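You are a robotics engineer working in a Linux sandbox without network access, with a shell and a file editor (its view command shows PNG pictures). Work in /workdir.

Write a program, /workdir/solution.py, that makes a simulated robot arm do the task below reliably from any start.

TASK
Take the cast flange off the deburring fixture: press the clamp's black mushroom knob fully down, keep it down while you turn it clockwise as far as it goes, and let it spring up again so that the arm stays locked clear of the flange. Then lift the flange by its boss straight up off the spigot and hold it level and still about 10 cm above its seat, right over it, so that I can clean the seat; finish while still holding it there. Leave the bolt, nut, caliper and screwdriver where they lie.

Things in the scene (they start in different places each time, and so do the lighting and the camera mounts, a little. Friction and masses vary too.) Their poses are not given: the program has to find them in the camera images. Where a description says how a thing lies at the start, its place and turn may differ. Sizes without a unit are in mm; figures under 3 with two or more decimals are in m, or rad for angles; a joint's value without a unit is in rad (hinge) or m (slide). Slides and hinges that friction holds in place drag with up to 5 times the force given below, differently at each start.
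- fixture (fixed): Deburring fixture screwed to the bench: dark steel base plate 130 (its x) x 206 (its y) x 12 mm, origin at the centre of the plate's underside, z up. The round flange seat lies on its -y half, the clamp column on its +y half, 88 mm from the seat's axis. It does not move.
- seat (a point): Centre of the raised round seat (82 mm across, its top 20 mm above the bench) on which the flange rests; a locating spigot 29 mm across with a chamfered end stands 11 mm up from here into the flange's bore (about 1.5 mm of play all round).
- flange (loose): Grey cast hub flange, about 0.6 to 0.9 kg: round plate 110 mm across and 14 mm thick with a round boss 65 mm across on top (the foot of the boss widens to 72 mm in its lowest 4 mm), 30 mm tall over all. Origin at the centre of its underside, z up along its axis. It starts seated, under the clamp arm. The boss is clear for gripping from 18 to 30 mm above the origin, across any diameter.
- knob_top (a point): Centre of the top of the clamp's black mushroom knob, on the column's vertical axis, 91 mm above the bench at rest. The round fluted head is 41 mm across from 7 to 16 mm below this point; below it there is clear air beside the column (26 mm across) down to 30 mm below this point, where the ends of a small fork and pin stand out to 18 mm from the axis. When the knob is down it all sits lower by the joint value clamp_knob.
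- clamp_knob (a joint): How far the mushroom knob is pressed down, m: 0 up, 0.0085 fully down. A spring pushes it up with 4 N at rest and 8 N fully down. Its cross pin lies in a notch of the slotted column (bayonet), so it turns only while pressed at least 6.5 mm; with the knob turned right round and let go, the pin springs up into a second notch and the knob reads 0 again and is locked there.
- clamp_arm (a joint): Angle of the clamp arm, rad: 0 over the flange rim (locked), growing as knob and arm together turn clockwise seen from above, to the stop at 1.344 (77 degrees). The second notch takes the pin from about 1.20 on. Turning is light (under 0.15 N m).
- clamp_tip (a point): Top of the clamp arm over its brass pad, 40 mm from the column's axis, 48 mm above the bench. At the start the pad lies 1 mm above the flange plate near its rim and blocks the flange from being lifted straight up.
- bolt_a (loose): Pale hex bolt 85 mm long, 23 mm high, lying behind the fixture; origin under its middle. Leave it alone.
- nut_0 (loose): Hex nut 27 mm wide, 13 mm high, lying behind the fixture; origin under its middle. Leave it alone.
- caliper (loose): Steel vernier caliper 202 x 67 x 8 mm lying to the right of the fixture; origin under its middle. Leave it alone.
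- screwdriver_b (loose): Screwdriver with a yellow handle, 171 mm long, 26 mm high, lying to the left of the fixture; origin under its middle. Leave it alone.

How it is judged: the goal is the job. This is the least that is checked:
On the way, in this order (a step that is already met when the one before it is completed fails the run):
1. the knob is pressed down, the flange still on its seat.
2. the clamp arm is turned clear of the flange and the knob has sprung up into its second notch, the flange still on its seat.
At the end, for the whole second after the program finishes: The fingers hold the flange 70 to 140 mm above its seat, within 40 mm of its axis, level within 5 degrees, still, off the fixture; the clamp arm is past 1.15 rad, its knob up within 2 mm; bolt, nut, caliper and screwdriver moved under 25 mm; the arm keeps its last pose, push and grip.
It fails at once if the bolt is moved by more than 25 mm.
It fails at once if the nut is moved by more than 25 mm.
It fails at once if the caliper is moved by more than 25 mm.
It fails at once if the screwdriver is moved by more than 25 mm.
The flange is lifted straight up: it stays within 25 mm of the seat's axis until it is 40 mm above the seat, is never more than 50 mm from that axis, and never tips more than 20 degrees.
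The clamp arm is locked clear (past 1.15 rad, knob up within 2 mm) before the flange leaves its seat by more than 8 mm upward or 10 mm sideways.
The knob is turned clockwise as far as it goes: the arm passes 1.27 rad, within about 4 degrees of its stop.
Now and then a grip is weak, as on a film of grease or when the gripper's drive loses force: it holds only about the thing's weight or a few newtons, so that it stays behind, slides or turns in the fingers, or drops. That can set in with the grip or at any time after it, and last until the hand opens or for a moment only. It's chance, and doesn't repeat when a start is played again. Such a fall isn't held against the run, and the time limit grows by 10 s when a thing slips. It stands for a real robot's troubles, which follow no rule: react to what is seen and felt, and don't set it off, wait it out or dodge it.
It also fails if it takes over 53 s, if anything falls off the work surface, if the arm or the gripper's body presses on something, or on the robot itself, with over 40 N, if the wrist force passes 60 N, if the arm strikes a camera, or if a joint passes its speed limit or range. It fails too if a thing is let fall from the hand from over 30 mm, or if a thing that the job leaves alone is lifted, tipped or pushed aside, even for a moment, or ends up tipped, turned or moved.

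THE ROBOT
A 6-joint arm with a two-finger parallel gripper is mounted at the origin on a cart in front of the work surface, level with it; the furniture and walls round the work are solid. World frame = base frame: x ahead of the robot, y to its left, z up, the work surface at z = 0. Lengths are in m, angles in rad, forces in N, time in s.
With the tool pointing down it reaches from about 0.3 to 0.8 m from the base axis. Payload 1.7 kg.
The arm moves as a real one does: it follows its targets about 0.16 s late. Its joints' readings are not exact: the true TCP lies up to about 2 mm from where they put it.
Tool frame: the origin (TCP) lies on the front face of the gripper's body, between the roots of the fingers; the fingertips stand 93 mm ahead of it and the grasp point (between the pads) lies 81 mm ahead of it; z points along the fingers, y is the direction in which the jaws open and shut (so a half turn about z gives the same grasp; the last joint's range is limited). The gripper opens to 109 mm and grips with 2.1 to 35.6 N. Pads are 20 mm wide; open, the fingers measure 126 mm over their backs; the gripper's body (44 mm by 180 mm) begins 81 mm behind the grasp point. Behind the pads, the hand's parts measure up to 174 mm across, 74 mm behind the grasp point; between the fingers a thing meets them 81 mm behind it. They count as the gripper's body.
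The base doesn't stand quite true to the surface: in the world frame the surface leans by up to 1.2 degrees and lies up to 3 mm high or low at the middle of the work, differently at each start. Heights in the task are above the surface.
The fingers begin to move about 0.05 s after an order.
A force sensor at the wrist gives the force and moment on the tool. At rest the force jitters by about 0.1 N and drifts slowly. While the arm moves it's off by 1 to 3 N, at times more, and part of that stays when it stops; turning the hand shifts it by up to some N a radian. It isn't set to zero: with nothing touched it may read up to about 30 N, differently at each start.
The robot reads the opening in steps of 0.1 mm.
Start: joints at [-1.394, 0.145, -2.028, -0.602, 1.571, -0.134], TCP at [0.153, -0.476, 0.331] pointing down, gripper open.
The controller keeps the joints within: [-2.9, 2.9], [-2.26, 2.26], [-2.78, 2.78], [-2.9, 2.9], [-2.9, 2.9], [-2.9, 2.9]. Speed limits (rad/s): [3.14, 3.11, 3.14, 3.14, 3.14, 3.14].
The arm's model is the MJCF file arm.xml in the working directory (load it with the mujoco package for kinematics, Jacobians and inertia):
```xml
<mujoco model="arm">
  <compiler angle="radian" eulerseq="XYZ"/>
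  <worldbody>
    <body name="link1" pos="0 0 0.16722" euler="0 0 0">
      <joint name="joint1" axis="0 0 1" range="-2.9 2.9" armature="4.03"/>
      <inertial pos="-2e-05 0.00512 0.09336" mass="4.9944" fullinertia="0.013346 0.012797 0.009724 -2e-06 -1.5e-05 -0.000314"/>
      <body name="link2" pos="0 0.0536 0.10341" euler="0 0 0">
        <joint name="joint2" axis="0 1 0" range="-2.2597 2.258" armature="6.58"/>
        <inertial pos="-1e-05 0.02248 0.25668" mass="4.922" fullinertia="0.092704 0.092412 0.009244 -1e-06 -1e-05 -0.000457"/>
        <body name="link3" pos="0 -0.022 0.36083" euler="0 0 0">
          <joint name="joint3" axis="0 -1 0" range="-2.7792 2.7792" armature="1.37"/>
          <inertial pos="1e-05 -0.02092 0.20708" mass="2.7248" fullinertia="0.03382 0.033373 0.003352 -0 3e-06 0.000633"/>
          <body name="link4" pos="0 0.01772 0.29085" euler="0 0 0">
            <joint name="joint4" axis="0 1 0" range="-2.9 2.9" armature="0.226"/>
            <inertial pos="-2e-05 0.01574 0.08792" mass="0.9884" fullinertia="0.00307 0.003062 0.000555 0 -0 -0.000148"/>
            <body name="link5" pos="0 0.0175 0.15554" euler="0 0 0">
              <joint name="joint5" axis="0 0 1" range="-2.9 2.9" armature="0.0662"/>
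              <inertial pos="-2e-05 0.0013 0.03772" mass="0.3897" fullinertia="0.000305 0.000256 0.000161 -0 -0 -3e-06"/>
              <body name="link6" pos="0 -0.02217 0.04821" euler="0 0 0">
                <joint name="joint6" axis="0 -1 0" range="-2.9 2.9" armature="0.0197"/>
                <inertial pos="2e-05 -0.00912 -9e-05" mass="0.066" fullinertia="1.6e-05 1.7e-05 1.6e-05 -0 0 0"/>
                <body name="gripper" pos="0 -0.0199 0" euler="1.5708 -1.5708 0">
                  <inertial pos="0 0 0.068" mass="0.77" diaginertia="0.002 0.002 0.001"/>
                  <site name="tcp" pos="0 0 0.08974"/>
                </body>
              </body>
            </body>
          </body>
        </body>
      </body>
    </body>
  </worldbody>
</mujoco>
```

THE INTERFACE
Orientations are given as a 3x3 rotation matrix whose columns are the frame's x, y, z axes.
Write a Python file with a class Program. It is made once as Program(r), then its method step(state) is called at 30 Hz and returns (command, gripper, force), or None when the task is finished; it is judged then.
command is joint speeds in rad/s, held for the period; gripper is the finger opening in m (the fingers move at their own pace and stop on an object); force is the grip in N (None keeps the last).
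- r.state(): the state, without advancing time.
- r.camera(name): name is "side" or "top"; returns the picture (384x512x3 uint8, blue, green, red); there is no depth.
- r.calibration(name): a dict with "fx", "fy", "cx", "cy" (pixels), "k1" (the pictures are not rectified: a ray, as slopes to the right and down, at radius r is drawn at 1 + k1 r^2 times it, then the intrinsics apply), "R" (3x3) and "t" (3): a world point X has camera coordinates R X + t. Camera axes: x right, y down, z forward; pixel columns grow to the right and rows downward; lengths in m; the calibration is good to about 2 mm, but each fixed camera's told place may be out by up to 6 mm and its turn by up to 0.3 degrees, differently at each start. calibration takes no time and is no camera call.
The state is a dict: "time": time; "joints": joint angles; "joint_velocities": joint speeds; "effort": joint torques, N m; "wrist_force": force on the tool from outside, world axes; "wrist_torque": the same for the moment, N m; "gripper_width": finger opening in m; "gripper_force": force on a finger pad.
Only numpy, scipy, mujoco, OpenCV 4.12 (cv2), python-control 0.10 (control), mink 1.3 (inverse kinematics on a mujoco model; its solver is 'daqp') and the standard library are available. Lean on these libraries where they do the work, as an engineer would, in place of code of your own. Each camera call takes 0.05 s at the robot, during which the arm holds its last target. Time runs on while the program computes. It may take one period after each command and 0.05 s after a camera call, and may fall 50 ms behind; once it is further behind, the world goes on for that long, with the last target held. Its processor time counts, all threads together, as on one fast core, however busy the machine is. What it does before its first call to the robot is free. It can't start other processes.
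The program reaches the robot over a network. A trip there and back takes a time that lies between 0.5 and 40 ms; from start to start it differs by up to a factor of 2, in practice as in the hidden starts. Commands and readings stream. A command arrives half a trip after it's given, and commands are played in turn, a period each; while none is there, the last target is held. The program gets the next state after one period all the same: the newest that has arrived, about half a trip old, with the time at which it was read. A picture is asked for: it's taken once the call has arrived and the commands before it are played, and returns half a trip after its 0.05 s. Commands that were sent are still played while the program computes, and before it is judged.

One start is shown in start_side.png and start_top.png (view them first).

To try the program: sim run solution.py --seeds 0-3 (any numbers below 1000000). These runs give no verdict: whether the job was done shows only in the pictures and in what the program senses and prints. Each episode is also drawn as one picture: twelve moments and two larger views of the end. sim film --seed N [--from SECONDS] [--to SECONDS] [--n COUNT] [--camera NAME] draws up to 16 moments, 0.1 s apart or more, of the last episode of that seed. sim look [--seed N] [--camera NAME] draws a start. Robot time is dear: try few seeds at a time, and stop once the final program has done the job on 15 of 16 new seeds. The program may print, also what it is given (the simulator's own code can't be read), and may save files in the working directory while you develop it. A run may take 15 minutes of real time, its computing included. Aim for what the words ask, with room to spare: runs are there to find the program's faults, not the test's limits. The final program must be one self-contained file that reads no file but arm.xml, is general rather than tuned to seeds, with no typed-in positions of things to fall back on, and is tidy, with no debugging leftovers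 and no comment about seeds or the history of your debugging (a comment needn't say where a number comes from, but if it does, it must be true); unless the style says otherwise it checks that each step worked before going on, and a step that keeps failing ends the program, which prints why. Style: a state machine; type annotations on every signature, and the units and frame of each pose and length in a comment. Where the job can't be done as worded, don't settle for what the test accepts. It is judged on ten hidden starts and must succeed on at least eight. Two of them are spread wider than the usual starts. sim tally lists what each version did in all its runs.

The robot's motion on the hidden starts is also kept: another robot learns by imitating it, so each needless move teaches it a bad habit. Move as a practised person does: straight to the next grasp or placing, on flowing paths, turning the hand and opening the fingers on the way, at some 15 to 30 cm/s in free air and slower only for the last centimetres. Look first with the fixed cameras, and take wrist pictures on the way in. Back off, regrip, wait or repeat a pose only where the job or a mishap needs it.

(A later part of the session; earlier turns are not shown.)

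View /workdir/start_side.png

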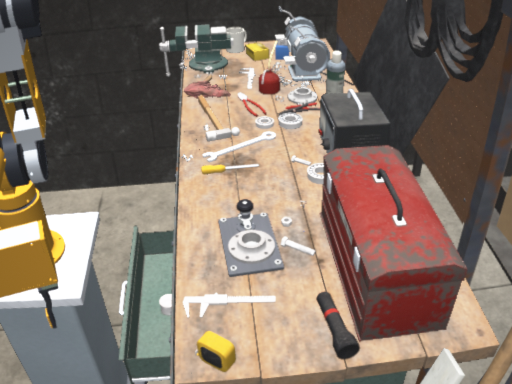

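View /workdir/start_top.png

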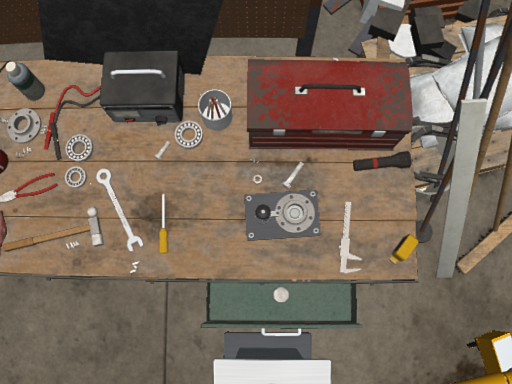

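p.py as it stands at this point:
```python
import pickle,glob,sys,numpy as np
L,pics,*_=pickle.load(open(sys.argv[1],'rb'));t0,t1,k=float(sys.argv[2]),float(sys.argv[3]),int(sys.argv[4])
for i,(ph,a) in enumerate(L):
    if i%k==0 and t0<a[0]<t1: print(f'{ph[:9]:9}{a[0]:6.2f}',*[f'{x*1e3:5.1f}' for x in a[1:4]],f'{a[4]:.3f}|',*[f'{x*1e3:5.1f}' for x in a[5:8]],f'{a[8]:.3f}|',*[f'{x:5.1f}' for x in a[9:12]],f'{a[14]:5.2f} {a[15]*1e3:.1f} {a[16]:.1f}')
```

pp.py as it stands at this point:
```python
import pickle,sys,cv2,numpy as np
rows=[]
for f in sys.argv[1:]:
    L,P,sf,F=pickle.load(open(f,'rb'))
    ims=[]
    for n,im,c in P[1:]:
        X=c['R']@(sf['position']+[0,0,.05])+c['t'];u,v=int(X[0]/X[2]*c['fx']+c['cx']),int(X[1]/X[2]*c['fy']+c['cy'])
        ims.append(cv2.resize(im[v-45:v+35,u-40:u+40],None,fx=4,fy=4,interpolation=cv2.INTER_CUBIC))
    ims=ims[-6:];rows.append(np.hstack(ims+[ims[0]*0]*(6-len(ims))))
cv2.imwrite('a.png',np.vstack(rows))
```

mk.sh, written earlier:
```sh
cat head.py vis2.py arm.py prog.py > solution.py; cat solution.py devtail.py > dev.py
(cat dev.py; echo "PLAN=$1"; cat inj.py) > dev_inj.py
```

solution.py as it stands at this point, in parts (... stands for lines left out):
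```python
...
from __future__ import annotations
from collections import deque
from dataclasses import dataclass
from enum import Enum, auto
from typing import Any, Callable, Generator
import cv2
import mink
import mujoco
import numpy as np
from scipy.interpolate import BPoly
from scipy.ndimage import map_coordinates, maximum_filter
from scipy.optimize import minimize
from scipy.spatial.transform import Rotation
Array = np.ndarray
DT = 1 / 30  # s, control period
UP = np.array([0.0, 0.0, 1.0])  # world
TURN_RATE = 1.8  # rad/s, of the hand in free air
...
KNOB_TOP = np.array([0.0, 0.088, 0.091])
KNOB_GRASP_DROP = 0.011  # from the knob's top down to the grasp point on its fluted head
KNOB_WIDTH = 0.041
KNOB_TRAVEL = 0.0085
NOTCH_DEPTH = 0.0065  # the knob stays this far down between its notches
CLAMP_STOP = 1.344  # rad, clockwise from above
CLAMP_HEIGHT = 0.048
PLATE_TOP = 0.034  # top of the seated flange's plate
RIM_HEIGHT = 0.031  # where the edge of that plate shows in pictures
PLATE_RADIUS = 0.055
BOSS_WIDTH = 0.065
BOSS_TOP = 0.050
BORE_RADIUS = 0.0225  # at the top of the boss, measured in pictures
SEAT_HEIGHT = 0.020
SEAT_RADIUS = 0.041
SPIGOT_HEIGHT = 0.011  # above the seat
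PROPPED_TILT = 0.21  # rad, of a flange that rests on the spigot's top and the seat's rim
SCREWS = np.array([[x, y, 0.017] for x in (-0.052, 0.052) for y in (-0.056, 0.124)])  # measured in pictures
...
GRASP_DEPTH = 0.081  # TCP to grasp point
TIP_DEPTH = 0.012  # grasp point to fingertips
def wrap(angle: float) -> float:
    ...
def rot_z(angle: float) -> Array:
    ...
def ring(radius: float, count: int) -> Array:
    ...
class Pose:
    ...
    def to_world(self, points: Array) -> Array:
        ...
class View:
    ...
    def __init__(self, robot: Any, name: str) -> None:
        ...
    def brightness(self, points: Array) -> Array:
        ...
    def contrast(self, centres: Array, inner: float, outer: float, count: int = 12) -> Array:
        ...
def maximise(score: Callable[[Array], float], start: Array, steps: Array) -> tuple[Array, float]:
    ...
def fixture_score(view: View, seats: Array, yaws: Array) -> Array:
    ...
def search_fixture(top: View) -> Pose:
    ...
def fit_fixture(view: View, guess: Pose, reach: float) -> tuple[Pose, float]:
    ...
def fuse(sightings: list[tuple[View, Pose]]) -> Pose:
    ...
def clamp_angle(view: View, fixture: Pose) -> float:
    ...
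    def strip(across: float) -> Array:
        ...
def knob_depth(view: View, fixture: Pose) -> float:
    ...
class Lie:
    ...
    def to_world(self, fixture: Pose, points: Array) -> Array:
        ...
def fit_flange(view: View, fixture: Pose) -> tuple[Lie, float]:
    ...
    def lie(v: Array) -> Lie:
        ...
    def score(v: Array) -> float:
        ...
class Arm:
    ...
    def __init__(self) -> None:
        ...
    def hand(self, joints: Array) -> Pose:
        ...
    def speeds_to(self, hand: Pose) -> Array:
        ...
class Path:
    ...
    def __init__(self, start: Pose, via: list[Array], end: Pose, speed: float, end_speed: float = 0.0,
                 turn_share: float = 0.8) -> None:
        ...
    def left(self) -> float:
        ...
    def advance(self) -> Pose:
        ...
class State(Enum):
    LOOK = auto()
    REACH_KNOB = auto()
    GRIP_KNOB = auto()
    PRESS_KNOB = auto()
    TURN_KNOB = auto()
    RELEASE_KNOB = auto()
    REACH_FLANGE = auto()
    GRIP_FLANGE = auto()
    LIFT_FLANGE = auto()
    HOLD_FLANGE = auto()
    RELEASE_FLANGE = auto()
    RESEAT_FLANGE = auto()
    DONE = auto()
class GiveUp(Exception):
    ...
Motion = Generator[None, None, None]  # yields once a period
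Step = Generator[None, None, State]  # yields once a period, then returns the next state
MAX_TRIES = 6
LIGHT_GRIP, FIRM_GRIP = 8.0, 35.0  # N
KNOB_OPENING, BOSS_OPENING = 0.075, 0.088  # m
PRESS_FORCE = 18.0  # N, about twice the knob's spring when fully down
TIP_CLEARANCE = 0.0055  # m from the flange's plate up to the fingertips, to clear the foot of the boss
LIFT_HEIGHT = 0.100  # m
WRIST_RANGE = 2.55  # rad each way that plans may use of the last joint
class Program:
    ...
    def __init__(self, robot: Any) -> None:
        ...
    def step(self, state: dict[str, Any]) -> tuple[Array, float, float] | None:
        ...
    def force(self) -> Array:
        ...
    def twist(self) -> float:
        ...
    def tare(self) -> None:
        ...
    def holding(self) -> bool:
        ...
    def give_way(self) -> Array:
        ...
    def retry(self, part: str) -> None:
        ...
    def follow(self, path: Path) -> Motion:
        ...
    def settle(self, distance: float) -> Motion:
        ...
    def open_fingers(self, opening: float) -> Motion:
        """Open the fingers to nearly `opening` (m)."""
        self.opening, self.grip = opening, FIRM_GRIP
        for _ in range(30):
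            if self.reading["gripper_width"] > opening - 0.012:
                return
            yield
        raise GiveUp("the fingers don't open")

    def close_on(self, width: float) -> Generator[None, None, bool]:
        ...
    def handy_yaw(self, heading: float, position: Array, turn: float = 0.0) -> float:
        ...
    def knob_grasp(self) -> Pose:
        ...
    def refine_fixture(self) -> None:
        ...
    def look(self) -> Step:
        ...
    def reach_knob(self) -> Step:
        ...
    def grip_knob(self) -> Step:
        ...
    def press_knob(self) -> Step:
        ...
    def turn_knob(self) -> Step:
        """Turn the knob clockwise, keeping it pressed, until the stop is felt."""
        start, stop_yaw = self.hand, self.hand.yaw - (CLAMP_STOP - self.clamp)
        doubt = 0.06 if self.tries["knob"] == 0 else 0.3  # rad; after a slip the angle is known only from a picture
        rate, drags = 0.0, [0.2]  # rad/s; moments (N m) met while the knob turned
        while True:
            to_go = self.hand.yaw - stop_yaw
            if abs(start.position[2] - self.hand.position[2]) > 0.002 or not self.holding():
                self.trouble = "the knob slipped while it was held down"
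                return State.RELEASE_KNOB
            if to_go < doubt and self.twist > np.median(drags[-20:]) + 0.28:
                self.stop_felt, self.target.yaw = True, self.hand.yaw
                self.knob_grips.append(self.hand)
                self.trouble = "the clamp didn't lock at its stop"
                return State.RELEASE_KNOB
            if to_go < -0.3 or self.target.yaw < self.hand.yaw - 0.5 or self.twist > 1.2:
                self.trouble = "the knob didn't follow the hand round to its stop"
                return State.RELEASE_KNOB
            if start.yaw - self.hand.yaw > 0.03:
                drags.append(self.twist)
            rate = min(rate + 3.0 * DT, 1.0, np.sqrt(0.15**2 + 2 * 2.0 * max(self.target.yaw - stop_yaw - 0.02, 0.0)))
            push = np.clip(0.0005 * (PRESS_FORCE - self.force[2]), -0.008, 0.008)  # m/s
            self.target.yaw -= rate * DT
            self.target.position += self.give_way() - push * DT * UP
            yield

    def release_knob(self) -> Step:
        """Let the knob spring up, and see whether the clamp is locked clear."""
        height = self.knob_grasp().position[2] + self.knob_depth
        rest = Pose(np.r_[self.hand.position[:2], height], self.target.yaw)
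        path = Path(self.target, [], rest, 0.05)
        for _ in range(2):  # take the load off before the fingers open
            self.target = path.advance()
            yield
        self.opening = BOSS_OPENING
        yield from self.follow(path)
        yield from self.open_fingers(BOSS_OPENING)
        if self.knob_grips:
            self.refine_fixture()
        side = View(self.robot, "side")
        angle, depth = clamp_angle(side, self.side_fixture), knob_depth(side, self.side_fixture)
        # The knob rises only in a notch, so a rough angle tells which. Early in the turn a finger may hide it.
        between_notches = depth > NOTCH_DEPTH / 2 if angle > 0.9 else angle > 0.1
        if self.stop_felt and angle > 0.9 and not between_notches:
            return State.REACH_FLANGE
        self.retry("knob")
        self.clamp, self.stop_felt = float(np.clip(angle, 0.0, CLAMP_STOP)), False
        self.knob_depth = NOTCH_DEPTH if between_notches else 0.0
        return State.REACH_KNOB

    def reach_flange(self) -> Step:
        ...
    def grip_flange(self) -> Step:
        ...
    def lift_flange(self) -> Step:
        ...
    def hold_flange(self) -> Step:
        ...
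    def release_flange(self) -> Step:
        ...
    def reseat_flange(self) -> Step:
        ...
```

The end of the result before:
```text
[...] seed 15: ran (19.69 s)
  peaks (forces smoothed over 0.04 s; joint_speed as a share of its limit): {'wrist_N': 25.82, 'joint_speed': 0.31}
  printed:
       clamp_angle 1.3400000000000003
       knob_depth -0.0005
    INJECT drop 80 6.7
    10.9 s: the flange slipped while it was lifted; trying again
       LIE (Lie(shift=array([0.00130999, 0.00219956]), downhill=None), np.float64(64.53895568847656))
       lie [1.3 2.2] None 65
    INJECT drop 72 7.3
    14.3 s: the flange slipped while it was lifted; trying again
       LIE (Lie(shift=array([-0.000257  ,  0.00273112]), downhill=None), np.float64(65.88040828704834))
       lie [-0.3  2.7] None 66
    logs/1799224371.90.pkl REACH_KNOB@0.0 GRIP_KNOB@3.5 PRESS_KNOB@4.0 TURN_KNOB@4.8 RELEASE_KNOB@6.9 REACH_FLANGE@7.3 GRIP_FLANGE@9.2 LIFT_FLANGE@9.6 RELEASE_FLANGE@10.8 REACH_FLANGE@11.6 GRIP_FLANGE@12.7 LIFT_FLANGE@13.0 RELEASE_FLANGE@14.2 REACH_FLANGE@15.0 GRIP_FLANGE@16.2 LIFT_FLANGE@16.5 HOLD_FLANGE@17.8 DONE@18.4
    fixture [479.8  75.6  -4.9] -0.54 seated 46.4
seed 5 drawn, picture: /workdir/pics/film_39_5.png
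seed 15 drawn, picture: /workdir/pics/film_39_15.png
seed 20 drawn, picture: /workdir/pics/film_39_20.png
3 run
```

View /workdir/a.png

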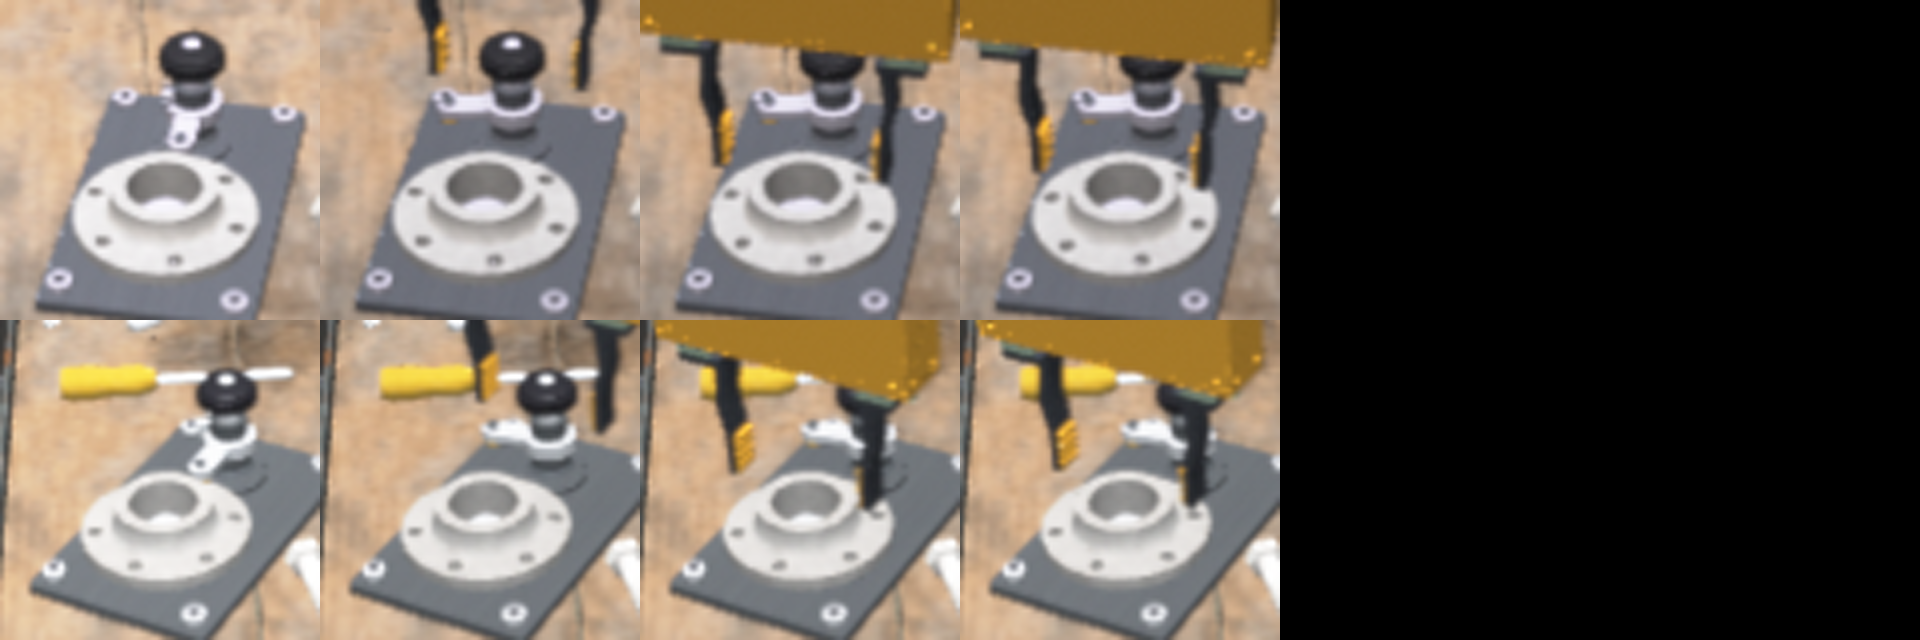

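```bash
cd /workdir; python p.py logs/1799224188.12.pkl 3.8 7.1 2;echo; python p.py logs/1799224225.58.pkl 3.9 5.1 2;  python p.py logs/1799224225.58.pkl 6.3 7.1 1
```

```text
GRIP_KNOB  3.81 521.6 135.1  80.2 -2.086| 522.6 135.5  82.4 -2.086|   0.1  -0.1   0.2  0.00 55.4 0.0
GRIP_KNOB  3.88 521.3 134.8  80.2 -2.086| 522.6 135.2  82.2 -2.086|  -6.3  -7.1   4.0 -0.03 45.1 5.0
GRIP_KNOB  3.94 521.0 134.3  80.2 -2.086| 521.4 133.6  81.0 -2.086|  -6.7 -14.9   3.6  0.07 40.6 8.0
GRIP_KNOB  4.01 520.8 133.7  80.2 -2.086| 521.2 133.4  80.9 -2.086|  -5.6 -15.1   3.9  0.06 40.2 8.0
GRIP_KNOB  4.08 520.6 133.2  80.2 -2.086| 521.1 133.3  80.8 -2.086|  -4.5 -15.6   3.8  0.11 39.9 8.0
GRIP_KNOB  4.14 520.5 132.7  80.2 -2.086| 520.8 133.0  80.6 -2.087|  -4.0 -13.4   3.6  0.04 39.3 8.0
GRIP_KNOB  4.21 520.3 132.3  80.2 -2.086| 520.8 132.9  80.6 -2.087|  -3.8 -10.4   4.0  0.04 39.3 8.0
GRIP_KNOB  4.28 520.2 131.9  80.2 -2.086| 520.7 132.8  80.6 -2.087|  -3.2  -9.0   4.0  0.06 38.9 35.0
PRESS_KNO  4.34 520.1 131.7  78.8 -2.086| 520.7 132.7  80.7 -2.087|  -2.3  -7.6   4.0  0.01 38.9 35.0
PRESS_KNO  4.41 520.0 131.5  77.3 -2.086| 520.7 132.6  80.7 -2.087|  -2.0  -6.4   4.0  0.01 38.9 35.0
PRESS_KNO  4.47 520.0 131.3  75.8 -2.086| 520.7 132.6  80.8 -2.087|  -3.0  -5.6   4.1 -0.03 38.9 35.0
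PRESS_KNO  4.54 519.9 131.2  74.4 -2.086| 520.7 132.5  80.4 -2.087|  -3.4  -4.8   4.5 -0.05 38.9 35.0
PRESS_KNO  4.61 519.8 131.1  72.9 -2.086| 520.7 132.5  79.3 -2.086|  -3.3  -4.3   4.9 -0.05 38.9 35.0
PRESS_KNO  4.67 519.7 131.0  71.4 -2.086| 520.6 132.5  77.9 -2.086|  -3.5  -3.7   5.3 -0.07 38.9 35.0
PRESS_KNO  4.74 519.6 130.9  71.0 -2.086| 520.7 132.5  76.6 -2.086|  -3.8  -3.4   5.8 -0.07 38.9 35.0
PRESS_KNO  4.81 519.5 130.8  70.6 -2.086| 520.6 132.5  75.2 -2.086|  -3.6  -3.2   6.8 -0.06 38.9 35.0
PRESS_KNO  4.88 519.5 130.7  70.2 -2.086| 520.6 132.4  74.2 -2.086|  -3.6  -2.6   7.2 -0.07 38.9 35.0
PRESS_KNO  4.94 519.4 130.7  69.8 -2.086| 520.6 132.4  73.6 -2.086|  -3.6  -2.6   7.4 -0.07 38.9 35.0
TURN_KNOB  5.01 519.2 130.6  69.6 -2.090| 520.8 132.4  73.5 -2.086|  -8.3  -3.2  14.3 -0.07 38.9 35.0
TURN_KNOB  5.08 518.9 130.5  69.5 -2.106| 520.8 132.4  73.4 -2.086|  -9.6  -3.5  16.6 -0.05 38.9 35.0
TURN_KNOB  5.14 518.5 130.4  69.5 -2.136| 520.8 132.4  73.4 -2.086| -10.4  -3.4  18.2 -0.06 38.9 35.0
TURN_KNOB  5.21 518.2 130.3  69.5 -2.180| 520.8 132.4  73.4 -2.093|  -9.7  -2.9  18.1  0.08 38.9 35.0
TURN_KNOB  5.28 517.9 130.2  69.5 -2.236| 520.7 132.3  73.4 -2.112|  -7.9  -2.3  16.9  0.12 38.9 35.0
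TURN_KNOB  5.34 517.7 130.1  69.4 -2.303| 520.6 132.3  73.4 -2.143|  -6.4  -2.5  16.3  0.13 38.9 35.0
TURN_KNOB  5.41 517.6 130.1  69.4 -2.370| 520.5 132.2  73.4 -2.186|  -5.8  -2.4  15.7  0.15 38.9 35.0
TURN_KNOB  5.47 517.4 130.0  69.3 -2.436| 520.4 132.1  73.4 -2.240|  -5.4  -1.7  16.2  0.18 38.9 35.0
TURN_KNOB  5.54 517.3 130.0  69.3 -2.503| 520.3 132.0  73.4 -2.301|  -5.3  -2.5  17.7  0.22 38.9 35.0
TURN_KNOB  5.61 517.2 129.9  69.3 -2.570| 520.2 131.9  73.4 -2.365|  -5.8  -2.2  18.9  0.26 38.9 35.0
TURN_KNOB  5.67 517.0 129.8  69.4 -2.636| 520.1 131.8  73.4 -2.430|  -6.5  -3.2  20.0  0.31 38.9 35.0
TURN_KNOB  5.74 516.8 129.7  69.4 -2.703| 520.0 131.8  73.3 -2.496|  -5.4  -2.4  18.8  0.36 38.9 35.0
TURN_KNOB  5.81 516.6 129.7  69.5 -2.770| 519.8 131.7  73.3 -2.563|  -6.0  -2.2  20.6  0.41 38.9 35.0
TURN_KNOB  5.88 516.5 129.6  69.6 -2.836| 519.7 131.7  73.2 -2.629|  -6.7  -2.5  22.9  0.46 38.9 35.0
TURN_KNOB  5.94 516.3 129.6  69.7 -2.903| 519.6 131.7  73.2 -2.696|  -5.0  -2.0  21.5  0.50 38.9 35.0
TURN_KNOB  6.01 516.2 129.5  69.9 -2.970| 519.5 131.6  73.2 -2.762|  -6.0  -1.9  23.4  0.57 38.9 35.0
TURN_KNOB  6.08 516.0 129.5  70.1 -3.036| 519.4 131.6  73.1 -2.829|  -5.5  -2.3  22.6  0.62 38.9 35.0
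TURN_KNOB  6.14 515.9 129.4  70.3 -3.103| 519.3 131.6  73.1 -2.896|  -5.6  -2.4  24.3  0.67 38.9 35.0
TURN_KNOB  6.21 515.7 129.3  70.6 -3.170| 519.2 131.6  73.1 -2.962|  -6.5  -2.3  27.4  0.72 38.9 35.0
TURN_KNOB  6.28 515.6 129.3  70.8 -3.233| 519.1 131.6  73.0 -3.029|  -5.2  -1.9  25.5  0.80 38.9 35.0
TURN_KNOB  6.34 515.5 129.2  71.0 -3.288| 518.9 131.6  73.0 -3.096|  -4.0  -2.0  22.1  0.84 38.9 35.0
TURN_KNOB  6.41 515.4 129.2  71.0 -3.333| 518.7 131.6  73.1 -3.161|  -1.1  -1.2  18.6  0.90 38.9 35.0
TURN_KNOB  6.47 515.4 129.2  71.0 -3.369| 518.5 131.6  73.1 -3.221|  -0.0  -1.1  15.6  0.95 38.9 35.0
TURN_KNOB  6.54 515.4 129.2  70.9 -3.395| 518.4 131.7  73.1 -3.274|   1.1  -0.8  15.5  0.98 38.9 35.0
TURN_KNOB  6.61 515.4 129.2  70.8 -3.412| 518.4 131.7  73.1 -3.318|  -0.1  -0.8  15.6  1.01 38.9 35.0
TURN_KNOB  6.67 515.4 129.2  70.7 -3.422| 518.3 131.7  73.1 -3.354|  -0.8  -0.8  16.5  1.05 38.9 35.0
TURN_KNOB  6.74 515.4 129.2  70.7 -3.432| 518.3 131.7  73.1 -3.380|  -1.6  -1.1  17.4  1.07 38.9 35.0
TURN_KNOB  6.81 515.4 129.2  70.7 -3.442| 518.3 131.8  73.1 -3.399|  -1.5  -1.1  18.2  1.09 38.9 35.0
TURN_KNOB  6.88 515.4 129.2  70.7 -3.452| 518.3 131.8  73.1 -3.413|  -2.0  -0.9  18.4  1.09 38.9 35.0
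RELEASE_K  6.94 515.6 129.4  71.4 -3.424| 518.3 131.8  73.1 -3.424|  -2.2  -0.7  18.6  1.35 38.9 35.0
RELEASE_K  7.01 516.4 130.1  74.1 -3.424| 518.3 131.8  73.1 -3.433|   0.5  -0.8  15.6  1.84 38.9 35.0
RELEASE_K  7.08 517.4 131.0  77.2 -3.424| 518.2 131.8  73.1 -3.433|   0.8  -0.4  12.4  1.88 38.9 35.0

GRIP_KNOB  3.94 567.3 127.3  80.8 -2.293| 568.1 127.4  81.9 -2.293| -12.5 -10.8   3.3 -0.11 44.5 8.0
GRIP_KNOB  4.01 566.8 126.7  80.8 -2.293| 567.4 126.8  81.1 -2.293|  -8.7 -13.3   3.8 -0.02 42.6 8.0
GRIP_KNOB  4.08 566.4 126.1  80.8 -2.293| 567.1 126.6  80.9 -2.293|  -7.9 -13.6   3.9 -0.01 42.0 8.0
GRIP_KNOB  4.14 566.1 125.6  80.8 -2.293| 566.4 126.2  80.3 -2.294|  -8.0 -13.5   4.2 -0.02 40.4 8.0
GRIP_KNOB  4.21 565.9 125.2  80.8 -2.293| 565.8 125.7  79.9 -2.294|  -6.1 -10.8   3.9 -0.03 39.3 8.0
GRIP_KNOB  4.28 565.7 124.9  80.8 -2.293| 565.8 125.6  80.0 -2.295|  -5.8  -8.3   4.3  0.01 39.3 8.0
GRIP_KNOB  4.34 565.5 124.5  80.8 -2.293| 565.7 125.5  80.0 -2.294|  -4.8  -7.4   4.6 -0.03 38.9 35.0
PRESS_KNO  4.41 565.3 124.3  79.3 -2.293| 565.7 125.5  80.0 -2.294|  -3.6  -6.1   4.4 -0.03 38.9 35.0
PRESS_KNO  4.47 565.3 124.2  77.8 -2.293| 565.7 125.4  80.1 -2.294|  -2.7  -5.0   4.4 -0.03 38.9 35.0
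PRESS_KNO  4.54 565.2 124.1  76.4 -2.293| 565.7 125.4  80.1 -2.294|  -3.3  -4.3   4.3 -0.04 38.9 35.0
PRESS_KNO  4.61 565.1 124.0  74.9 -2.293| 565.7 125.3  80.3 -2.294|  -4.3  -3.8   4.4 -0.07 38.9 35.0
PRESS_KNO  4.67 565.0 123.9  73.4 -2.293| 565.7 125.3  79.8 -2.293|  -4.4  -3.6   4.6 -0.08 38.9 35.0
PRESS_KNO  4.74 564.9 123.8  72.0 -2.293| 565.7 125.3  78.7 -2.293|  -4.5  -3.4   5.1 -0.09 38.9 35.0
PRESS_KNO  4.81 564.7 123.7  71.0 -2.293| 565.7 125.3  77.3 -2.293|  -4.5  -3.2   5.9 -0.09 38.9 35.0
PRESS_KNO  4.88 564.6 123.6  70.6 -2.293| 565.7 125.3  76.0 -2.293|  -4.4  -2.7   6.7 -0.11 38.9 35.0
PRESS_KNO  4.94 564.6 123.6  70.2 -2.293| 565.7 125.2  74.8 -2.293|  -3.9  -2.6   7.1 -0.09 38.9 35.0
PRESS_KNO  5.01 564.4 123.5  69.8 -2.293| 565.8 125.2  74.0 -2.293|  -5.9  -2.4  11.5 -0.11 38.9 35.0
TURN_KNOB  5.08 564.1 123.4  69.8 -2.303| 565.9 125.2  73.9 -2.293| -11.1  -3.3  16.7 -0.13 38.9 35.0
TURN_KNOB  6.31 565.3 124.5  66.6 -3.440| 568.9 126.7  73.7 -3.229|   4.5   4.0  18.6 -0.31 38.9 35.0
TURN_KNOB  6.34 565.4 124.5  66.7 -3.469| 569.0 126.7  73.7 -3.262|   4.0   3.4  18.8 -0.33 38.9 35.0
TURN_KNOB  6.38 565.4 124.5  66.7 -3.495| 569.2 126.7  73.8 -3.295|   4.1   3.1  18.3 -0.36 38.9 35.0
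TURN_KNOB  6.41 565.5 124.6  66.7 -3.519| 569.3 126.7  73.8 -3.329|   4.3   2.5  18.6 -0.36 38.9 35.0
TURN_KNOB  6.44 565.5 124.6  66.7 -3.540| 569.5 126.7  73.8 -3.361|   4.4   2.4  18.5 -0.39 38.9 35.0
TURN_KNOB  6.47 565.6 124.6  66.7 -3.559| 569.6 126.7  73.8 -3.392|   5.1   1.8  18.2 -0.39 38.9 35.0
TURN_KNOB  6.51 565.7 124.6  66.7 -3.576| 569.7 126.7  73.8 -3.422|   5.6   1.5  17.5 -0.42 38.9 35.0
TURN_KNOB  6.54 565.8 124.7  66.7 -3.591| 569.8 126.7  73.8 -3.450|   6.1   0.9  17.0 -0.42 38.9 35.0
TURN_KNOB  6.58 565.9 124.7  66.6 -3.602| 569.9 126.6  73.8 -3.476|   6.4   0.3  16.7 -0.43 38.9 35.0
TURN_KNOB  6.61 566.0 124.7  66.6 -3.612| 570.0 126.6  73.8 -3.500|   6.9  -0.1  16.2 -0.43 38.9 35.0
TURN_KNOB  6.64 566.0 124.7  66.6 -3.619| 570.1 126.6  73.8 -3.522|   6.8  -0.7  16.4 -0.45 38.9 35.0
TURN_KNOB  6.67 566.1 124.6  66.6 -3.624| 570.2 126.6  73.8 -3.542|   6.5  -1.0  17.0 -0.46 38.9 35.0
TURN_KNOB  6.71 566.2 124.6  66.5 -3.629| 570.3 126.6  73.8 -3.559|   7.2  -1.4  15.0 -0.48 38.9 35.0
TURN_KNOB  6.74 566.3 124.6  66.5 -3.634| 570.3 126.6  73.8 -3.574|   7.0  -1.7  15.1 -0.50 38.9 35.0
TURN_KNOB  6.78 566.4 124.6  66.4 -3.639| 570.4 126.6  73.8 -3.586|   5.5  -2.0  16.5 -0.48 38.9 35.0
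TURN_KNOB  6.81 566.5 124.5  66.4 -3.644| 570.5 126.6  73.7 -3.597|   4.8  -2.1  17.4 -0.49 38.9 35.0
TURN_KNOB  6.84 566.5 124.5  66.4 -3.649| 570.6 126.6  73.7 -3.606|   3.8  -2.5  17.9 -0.51 38.9 35.0
TURN_KNOB  6.88 566.5 124.5  66.4 -3.654| 570.6 126.6  73.7 -3.614|   3.2  -2.7  18.5 -0.51 38.9 35.0
TURN_KNOB  6.91 566.6 124.5  66.4 -3.659| 570.7 126.6  73.7 -3.619|   3.7  -2.9  16.9 -0.17 38.9 35.0
RELEASE_K  6.94 566.8 124.5  67.0 -3.624| 570.7 126.6  73.7 -3.624|   3.5  -2.6  17.0  0.18 38.9 35.0
RELEASE_K  6.97 567.1 124.7  68.3 -3.624| 570.8 126.5  73.6 -3.630|   4.3  -2.4  15.8  0.35 38.9 35.0
RELEASE_K  7.01 567.6 125.0  69.9 -3.624| 570.9 126.5  73.6 -3.634|   4.6  -1.8  15.0  0.43 38.9 35.0
RELEASE_K  7.04 568.1 125.2  71.5 -3.624| 570.9 126.6  73.6 -3.636|   3.0  -1.8  15.9  0.52 38.9 35.0
RELEASE_K  7.08 568.5 125.4  73.1 -3.624| 571.0 126.6  73.6 -3.636|   2.1  -2.0  15.4  0.51 38.9 35.0
```

```bash
cd /workdir; python - <<'E'
p=open('prog.py').read()
def rep(a,b):
    global p
    assert p.count(a)==1,a
    p=p.replace(a,b)
rep("        rate, drags = 0.0, [0.2]  # rad/s; moments (N m) met while the knob turned\n","""        rate = 0.0  # rad/s
        # The moment's zero wanders as the hand turns, so the stop shows only as a jump above the latest drag.
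        drags = deque([self.twist + 0.25], maxlen=7)  # N m
""")
rep("            to_go = self.hand.yaw - stop_yaw\n","            to_go, jump = self.hand.yaw - stop_yaw, self.twist - np.median(drags)\n")
rep("self.twist > np.median(drags[-20:]) + 0.28","jump > 0.27")
rep("self.twist > 1.2","jump > 0.7")
rep("self.opening, self.grip = opening, FIRM_GRIP","self.opening, self.grip = opening, LIGHT_GRIP")
rep("""        self.opening = BOSS_OPENING
        yield from self.follow(path)""","""        self.opening, self.grip = BOSS_OPENING, LIGHT_GRIP
        yield from self.follow(path)""")
open('prog.py','w').write(p)
E
cat > inj2.py <<'E'
_Q=Program
class Program(_Q):
    n=0
    def lift_flange(s):
        if s.n<2:
            s.n+=1;rng=np.random.default_rng(int(s.fixture.position[0]*1e6)+s.n)
            a=s.fixture.yaw+1.57+rng.uniform(-1,1)*(.5 if s.n==1 else 3);d=rng.uniform(.006,.009);print('INJECT askew',round(np.degrees(a)),round(d*1e3,1))
            yield from s.follow(Path(s.target,[],Pose(s.target.position+[0,0,.016],s.target.yaw),.05))
            for i in range(6): yield
            yield from s.follow(Path(s.target,[],Pose(s.target.position+[d*np.cos(a),d*np.sin(a),0],s.target.yaw),.1))
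            for i in range(6): yield
            s.trouble='staged';return State.RELEASE_FLANGE
        return (yield from super().lift_flange())
E
sh mk.sh "[('PRESS_KNOB',.2),('TURN_KNOB',1.35)]"; sim run dev_inj.py --seeds 13,18 | grep -v drawn; sim run dev_inj2.py --seeds 20,5,9 | tee o.txt;  python pp.py $(grep -o 'logs/[0-9.]*pkl' o.txt)
```

View /workdir/a.png

```text
seed 13: ran (17.84 s, 0.05 s of it while the program computed)
  peaks (forces smoothed over 0.04 s; joint_speed as a share of its limit): {'wrist_N': 28.36, 'joint_speed': 0.31}
  printed:
    INJECT PRESS_KNOB 4.48 81
       clamp_angle -0.01999999999999999
       knob_depth -0.0005
    6.0 s: the fingers slid down the knob; trying again
    INJECT TURN_KNOB 9.25 72
       clamp_angle 1.1400000000000001
       knob_depth -0.001
    9.8 s: the knob slipped while it was held down; trying again
       clamp_angle 1.3800000000000001
       knob_depth -0.001
    logs/1799224454.95.pkl REACH_KNOB@0.0 GRIP_KNOB@3.5 PRESS_KNOB@4.3 RELEASE_KNOB@5.5 REACH_KNOB@6.0 GRIP_KNOB@6.2 PRESS_KNOB@6.6 TURN_KNOB@7.9 RELEASE_KNOB@9.3 REACH_KNOB@9.8 GRIP_KNOB@10.1 PRESS_KNOB@10.8 TURN_KNOB@11.5 RELEASE_KNOB@12.1 REACH_FLANGE@12.6 GRIP_FLANGE@14.3 LIFT_FLANGE@14.7 HOLD_FLANGE@15.9 DONE@16.5
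    fixture [494.1  49.1  -0.9] -0.29 seated 50.6
seed 18: ran (18.77 s)
  peaks (forces smoothed over 0.04 s; joint_speed as a share of its limit): {'wrist_N': 23.31, 'joint_speed': 0.31}
  printed:
    INJECT PRESS_KNOB 4.47 80
       clamp_angle 1.3877787807814457e-17
       knob_depth -0.001
    6.1 s: the fingers slid down the knob; trying again
    INJECT TURN_KNOB 9.65 73
       clamp_angle 1.2000000000000002
       knob_depth -0.001
    10.2 s: the knob slipped while it was held down; trying again
       clamp_angle 1.3000000000000003
       knob_depth -0.001
    logs/1799224451.22.pkl REACH_KNOB@0.0 GRIP_KNOB@3.5 PRESS_KNOB@4.3 RELEASE_KNOB@5.7 REACH_KNOB@6.1 GRIP_KNOB@6.3 PRESS_KNOB@6.8 TURN_KNOB@8.3 RELEASE_KNOB@9.7 REACH_KNOB@10.2 GRIP_KNOB@10.5 PRESS_KNOB@11.5 TURN_KNOB@12.3 RELEASE_KNOB@13.0 REACH_FLANGE@13.4 GRIP_FLANGE@15.2 LIFT_FLANGE@15.6 HOLD_FLANGE@16.8 DONE@17.4
    fixture [526.9  45.2  -1.1] -0.5 seated 50.4
2 run
seed 20: ran (20.55 s)
  peaks (forces smoothed over 0.04 s; joint_speed as a share of its limit): {'wrist_N': 29.39, 'joint_speed': 0.31}
  printed:
       clamp_angle 1.1800000000000002
       knob_depth -0.002
    INJECT askew 71 8.8
    11.5 s: staged; trying again
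       LIE (Lie(shift=array([-0.0003646 ,  0.00133517]), downhill=None), np.float64(48.0208683013916))
    INJECT askew 83 6.9
    15.5 s: staged; trying again
       LIE (Lie(shift=array([0.0011204 , 0.00129976]), downhill=None), np.float64(47.44121551513672))
    logs/1799224492.37.pkl REACH_KNOB@0.0 GRIP_KNOB@3.5 PRESS_KNOB@4.3 TURN_KNOB@4.9 RELEASE_KNOB@6.9 REACH_FLANGE@7.4 GRIP_FLANGE@9.2 LIFT_FLANGE@9.6 RELEASE_FLANGE@10.7 REACH_FLANGE@12.0 GRIP_FLANGE@13.0 LIFT_FLANGE@13.4 RELEASE_FLANGE@14.5 REACH_FLANGE@16.0 GRIP_FLANGE@17.0 LIFT_FLANGE@17.4 HOLD_FLANGE@18.6 DONE@19.2
    fixture [474.5  77.2  -3.2] 0.03 seated 48.3
seed 5: ran (20.45 s)
  peaks (forces smoothed over 0.04 s; joint_speed as a share of its limit): {'wrist_N': 21.72, 'joint_speed': 0.31}
  printed:
       clamp_angle 1.3400000000000003
       knob_depth -0.0005
    INJECT askew 96 9.0
    11.5 s: staged; trying again
       LIE (Lie(shift=array([-0.00085641, -0.00017963]), downhill=None), np.float64(73.2832670211792))
    INJECT askew 130 6.2
    15.4 s: staged; trying again
       LIE (Lie(shift=array([-0.00236147,  0.00082483]), downhill=None), np.float64(72.77820110321045))
    logs/1799224491.42.pkl REACH_KNOB@0.0 GRIP_KNOB@3.3 PRESS_KNOB@3.7 TURN_KNOB@4.5 RELEASE_KNOB@6.5 REACH_FLANGE@6.9 GRIP_FLANGE@8.9 LIFT_FLANGE@9.3 RELEASE_FLANGE@10.4 REACH_FLANGE@11.9 GRIP_FLANGE@13.0 LIFT_FLANGE@13.3 RELEASE_FLANGE@14.4 REACH_FLANGE@15.9 GRIP_FLANGE@16.9 LIFT_FLANGE@17.3 HOLD_FLANGE@18.5 DONE@19.1
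    fixture [540.3 -42.5  -5.1] -0.26 seated 46.4
seed 9: ran (19.52 s)
  peaks (forces smoothed over 0.04 s; joint_speed as a share of its limit): {'wrist_N': 22.27, 'joint_speed': 0.31}
  printed:
       clamp_angle 1.2600000000000002
       knob_depth 0.0
    INJECT askew 83 7.6
    10.9 s: staged; trying again
       LIE (Lie(shift=array([0.00096263, 0.00068214]), downhill=None), np.float64(66.71055316925049))
    INJECT askew -41 6.0
    14.5 s: staged; trying again
       LIE (Lie(shift=array([0.00115674, 0.00057411]), downhill=None), np.float64(68.0630350112915))
    logs/1799224495.25.pkl REACH_KNOB@0.0 GRIP_KNOB@3.3 PRESS_KNOB@3.7 TURN_KNOB@4.4 RELEASE_KNOB@6.4 REACH_FLANGE@6.8 GRIP_FLANGE@8.6 LIFT_FLANGE@9.0 RELEASE_FLANGE@10.1 REACH_FLANGE@11.3 GRIP_FLANGE@12.3 LIFT_FLANGE@12.7 RELEASE_FLANGE@13.8 REACH_FLANGE@15.0 GRIP_FLANGE@16.0 LIFT_FLANGE@16.4 HOLD_FLANGE@17.6 DONE@18.2
    fixture [550.4 -21.8  -1.9] 0.33 seated 49.7
seed 5 drawn, picture: /workdir/pics/film_44_5.png
seed 9 drawn, picture: /workdir/pics/film_44_9.png
seed 20 drawn, picture: /workdir/pics/film_44_20.png
3 run
```

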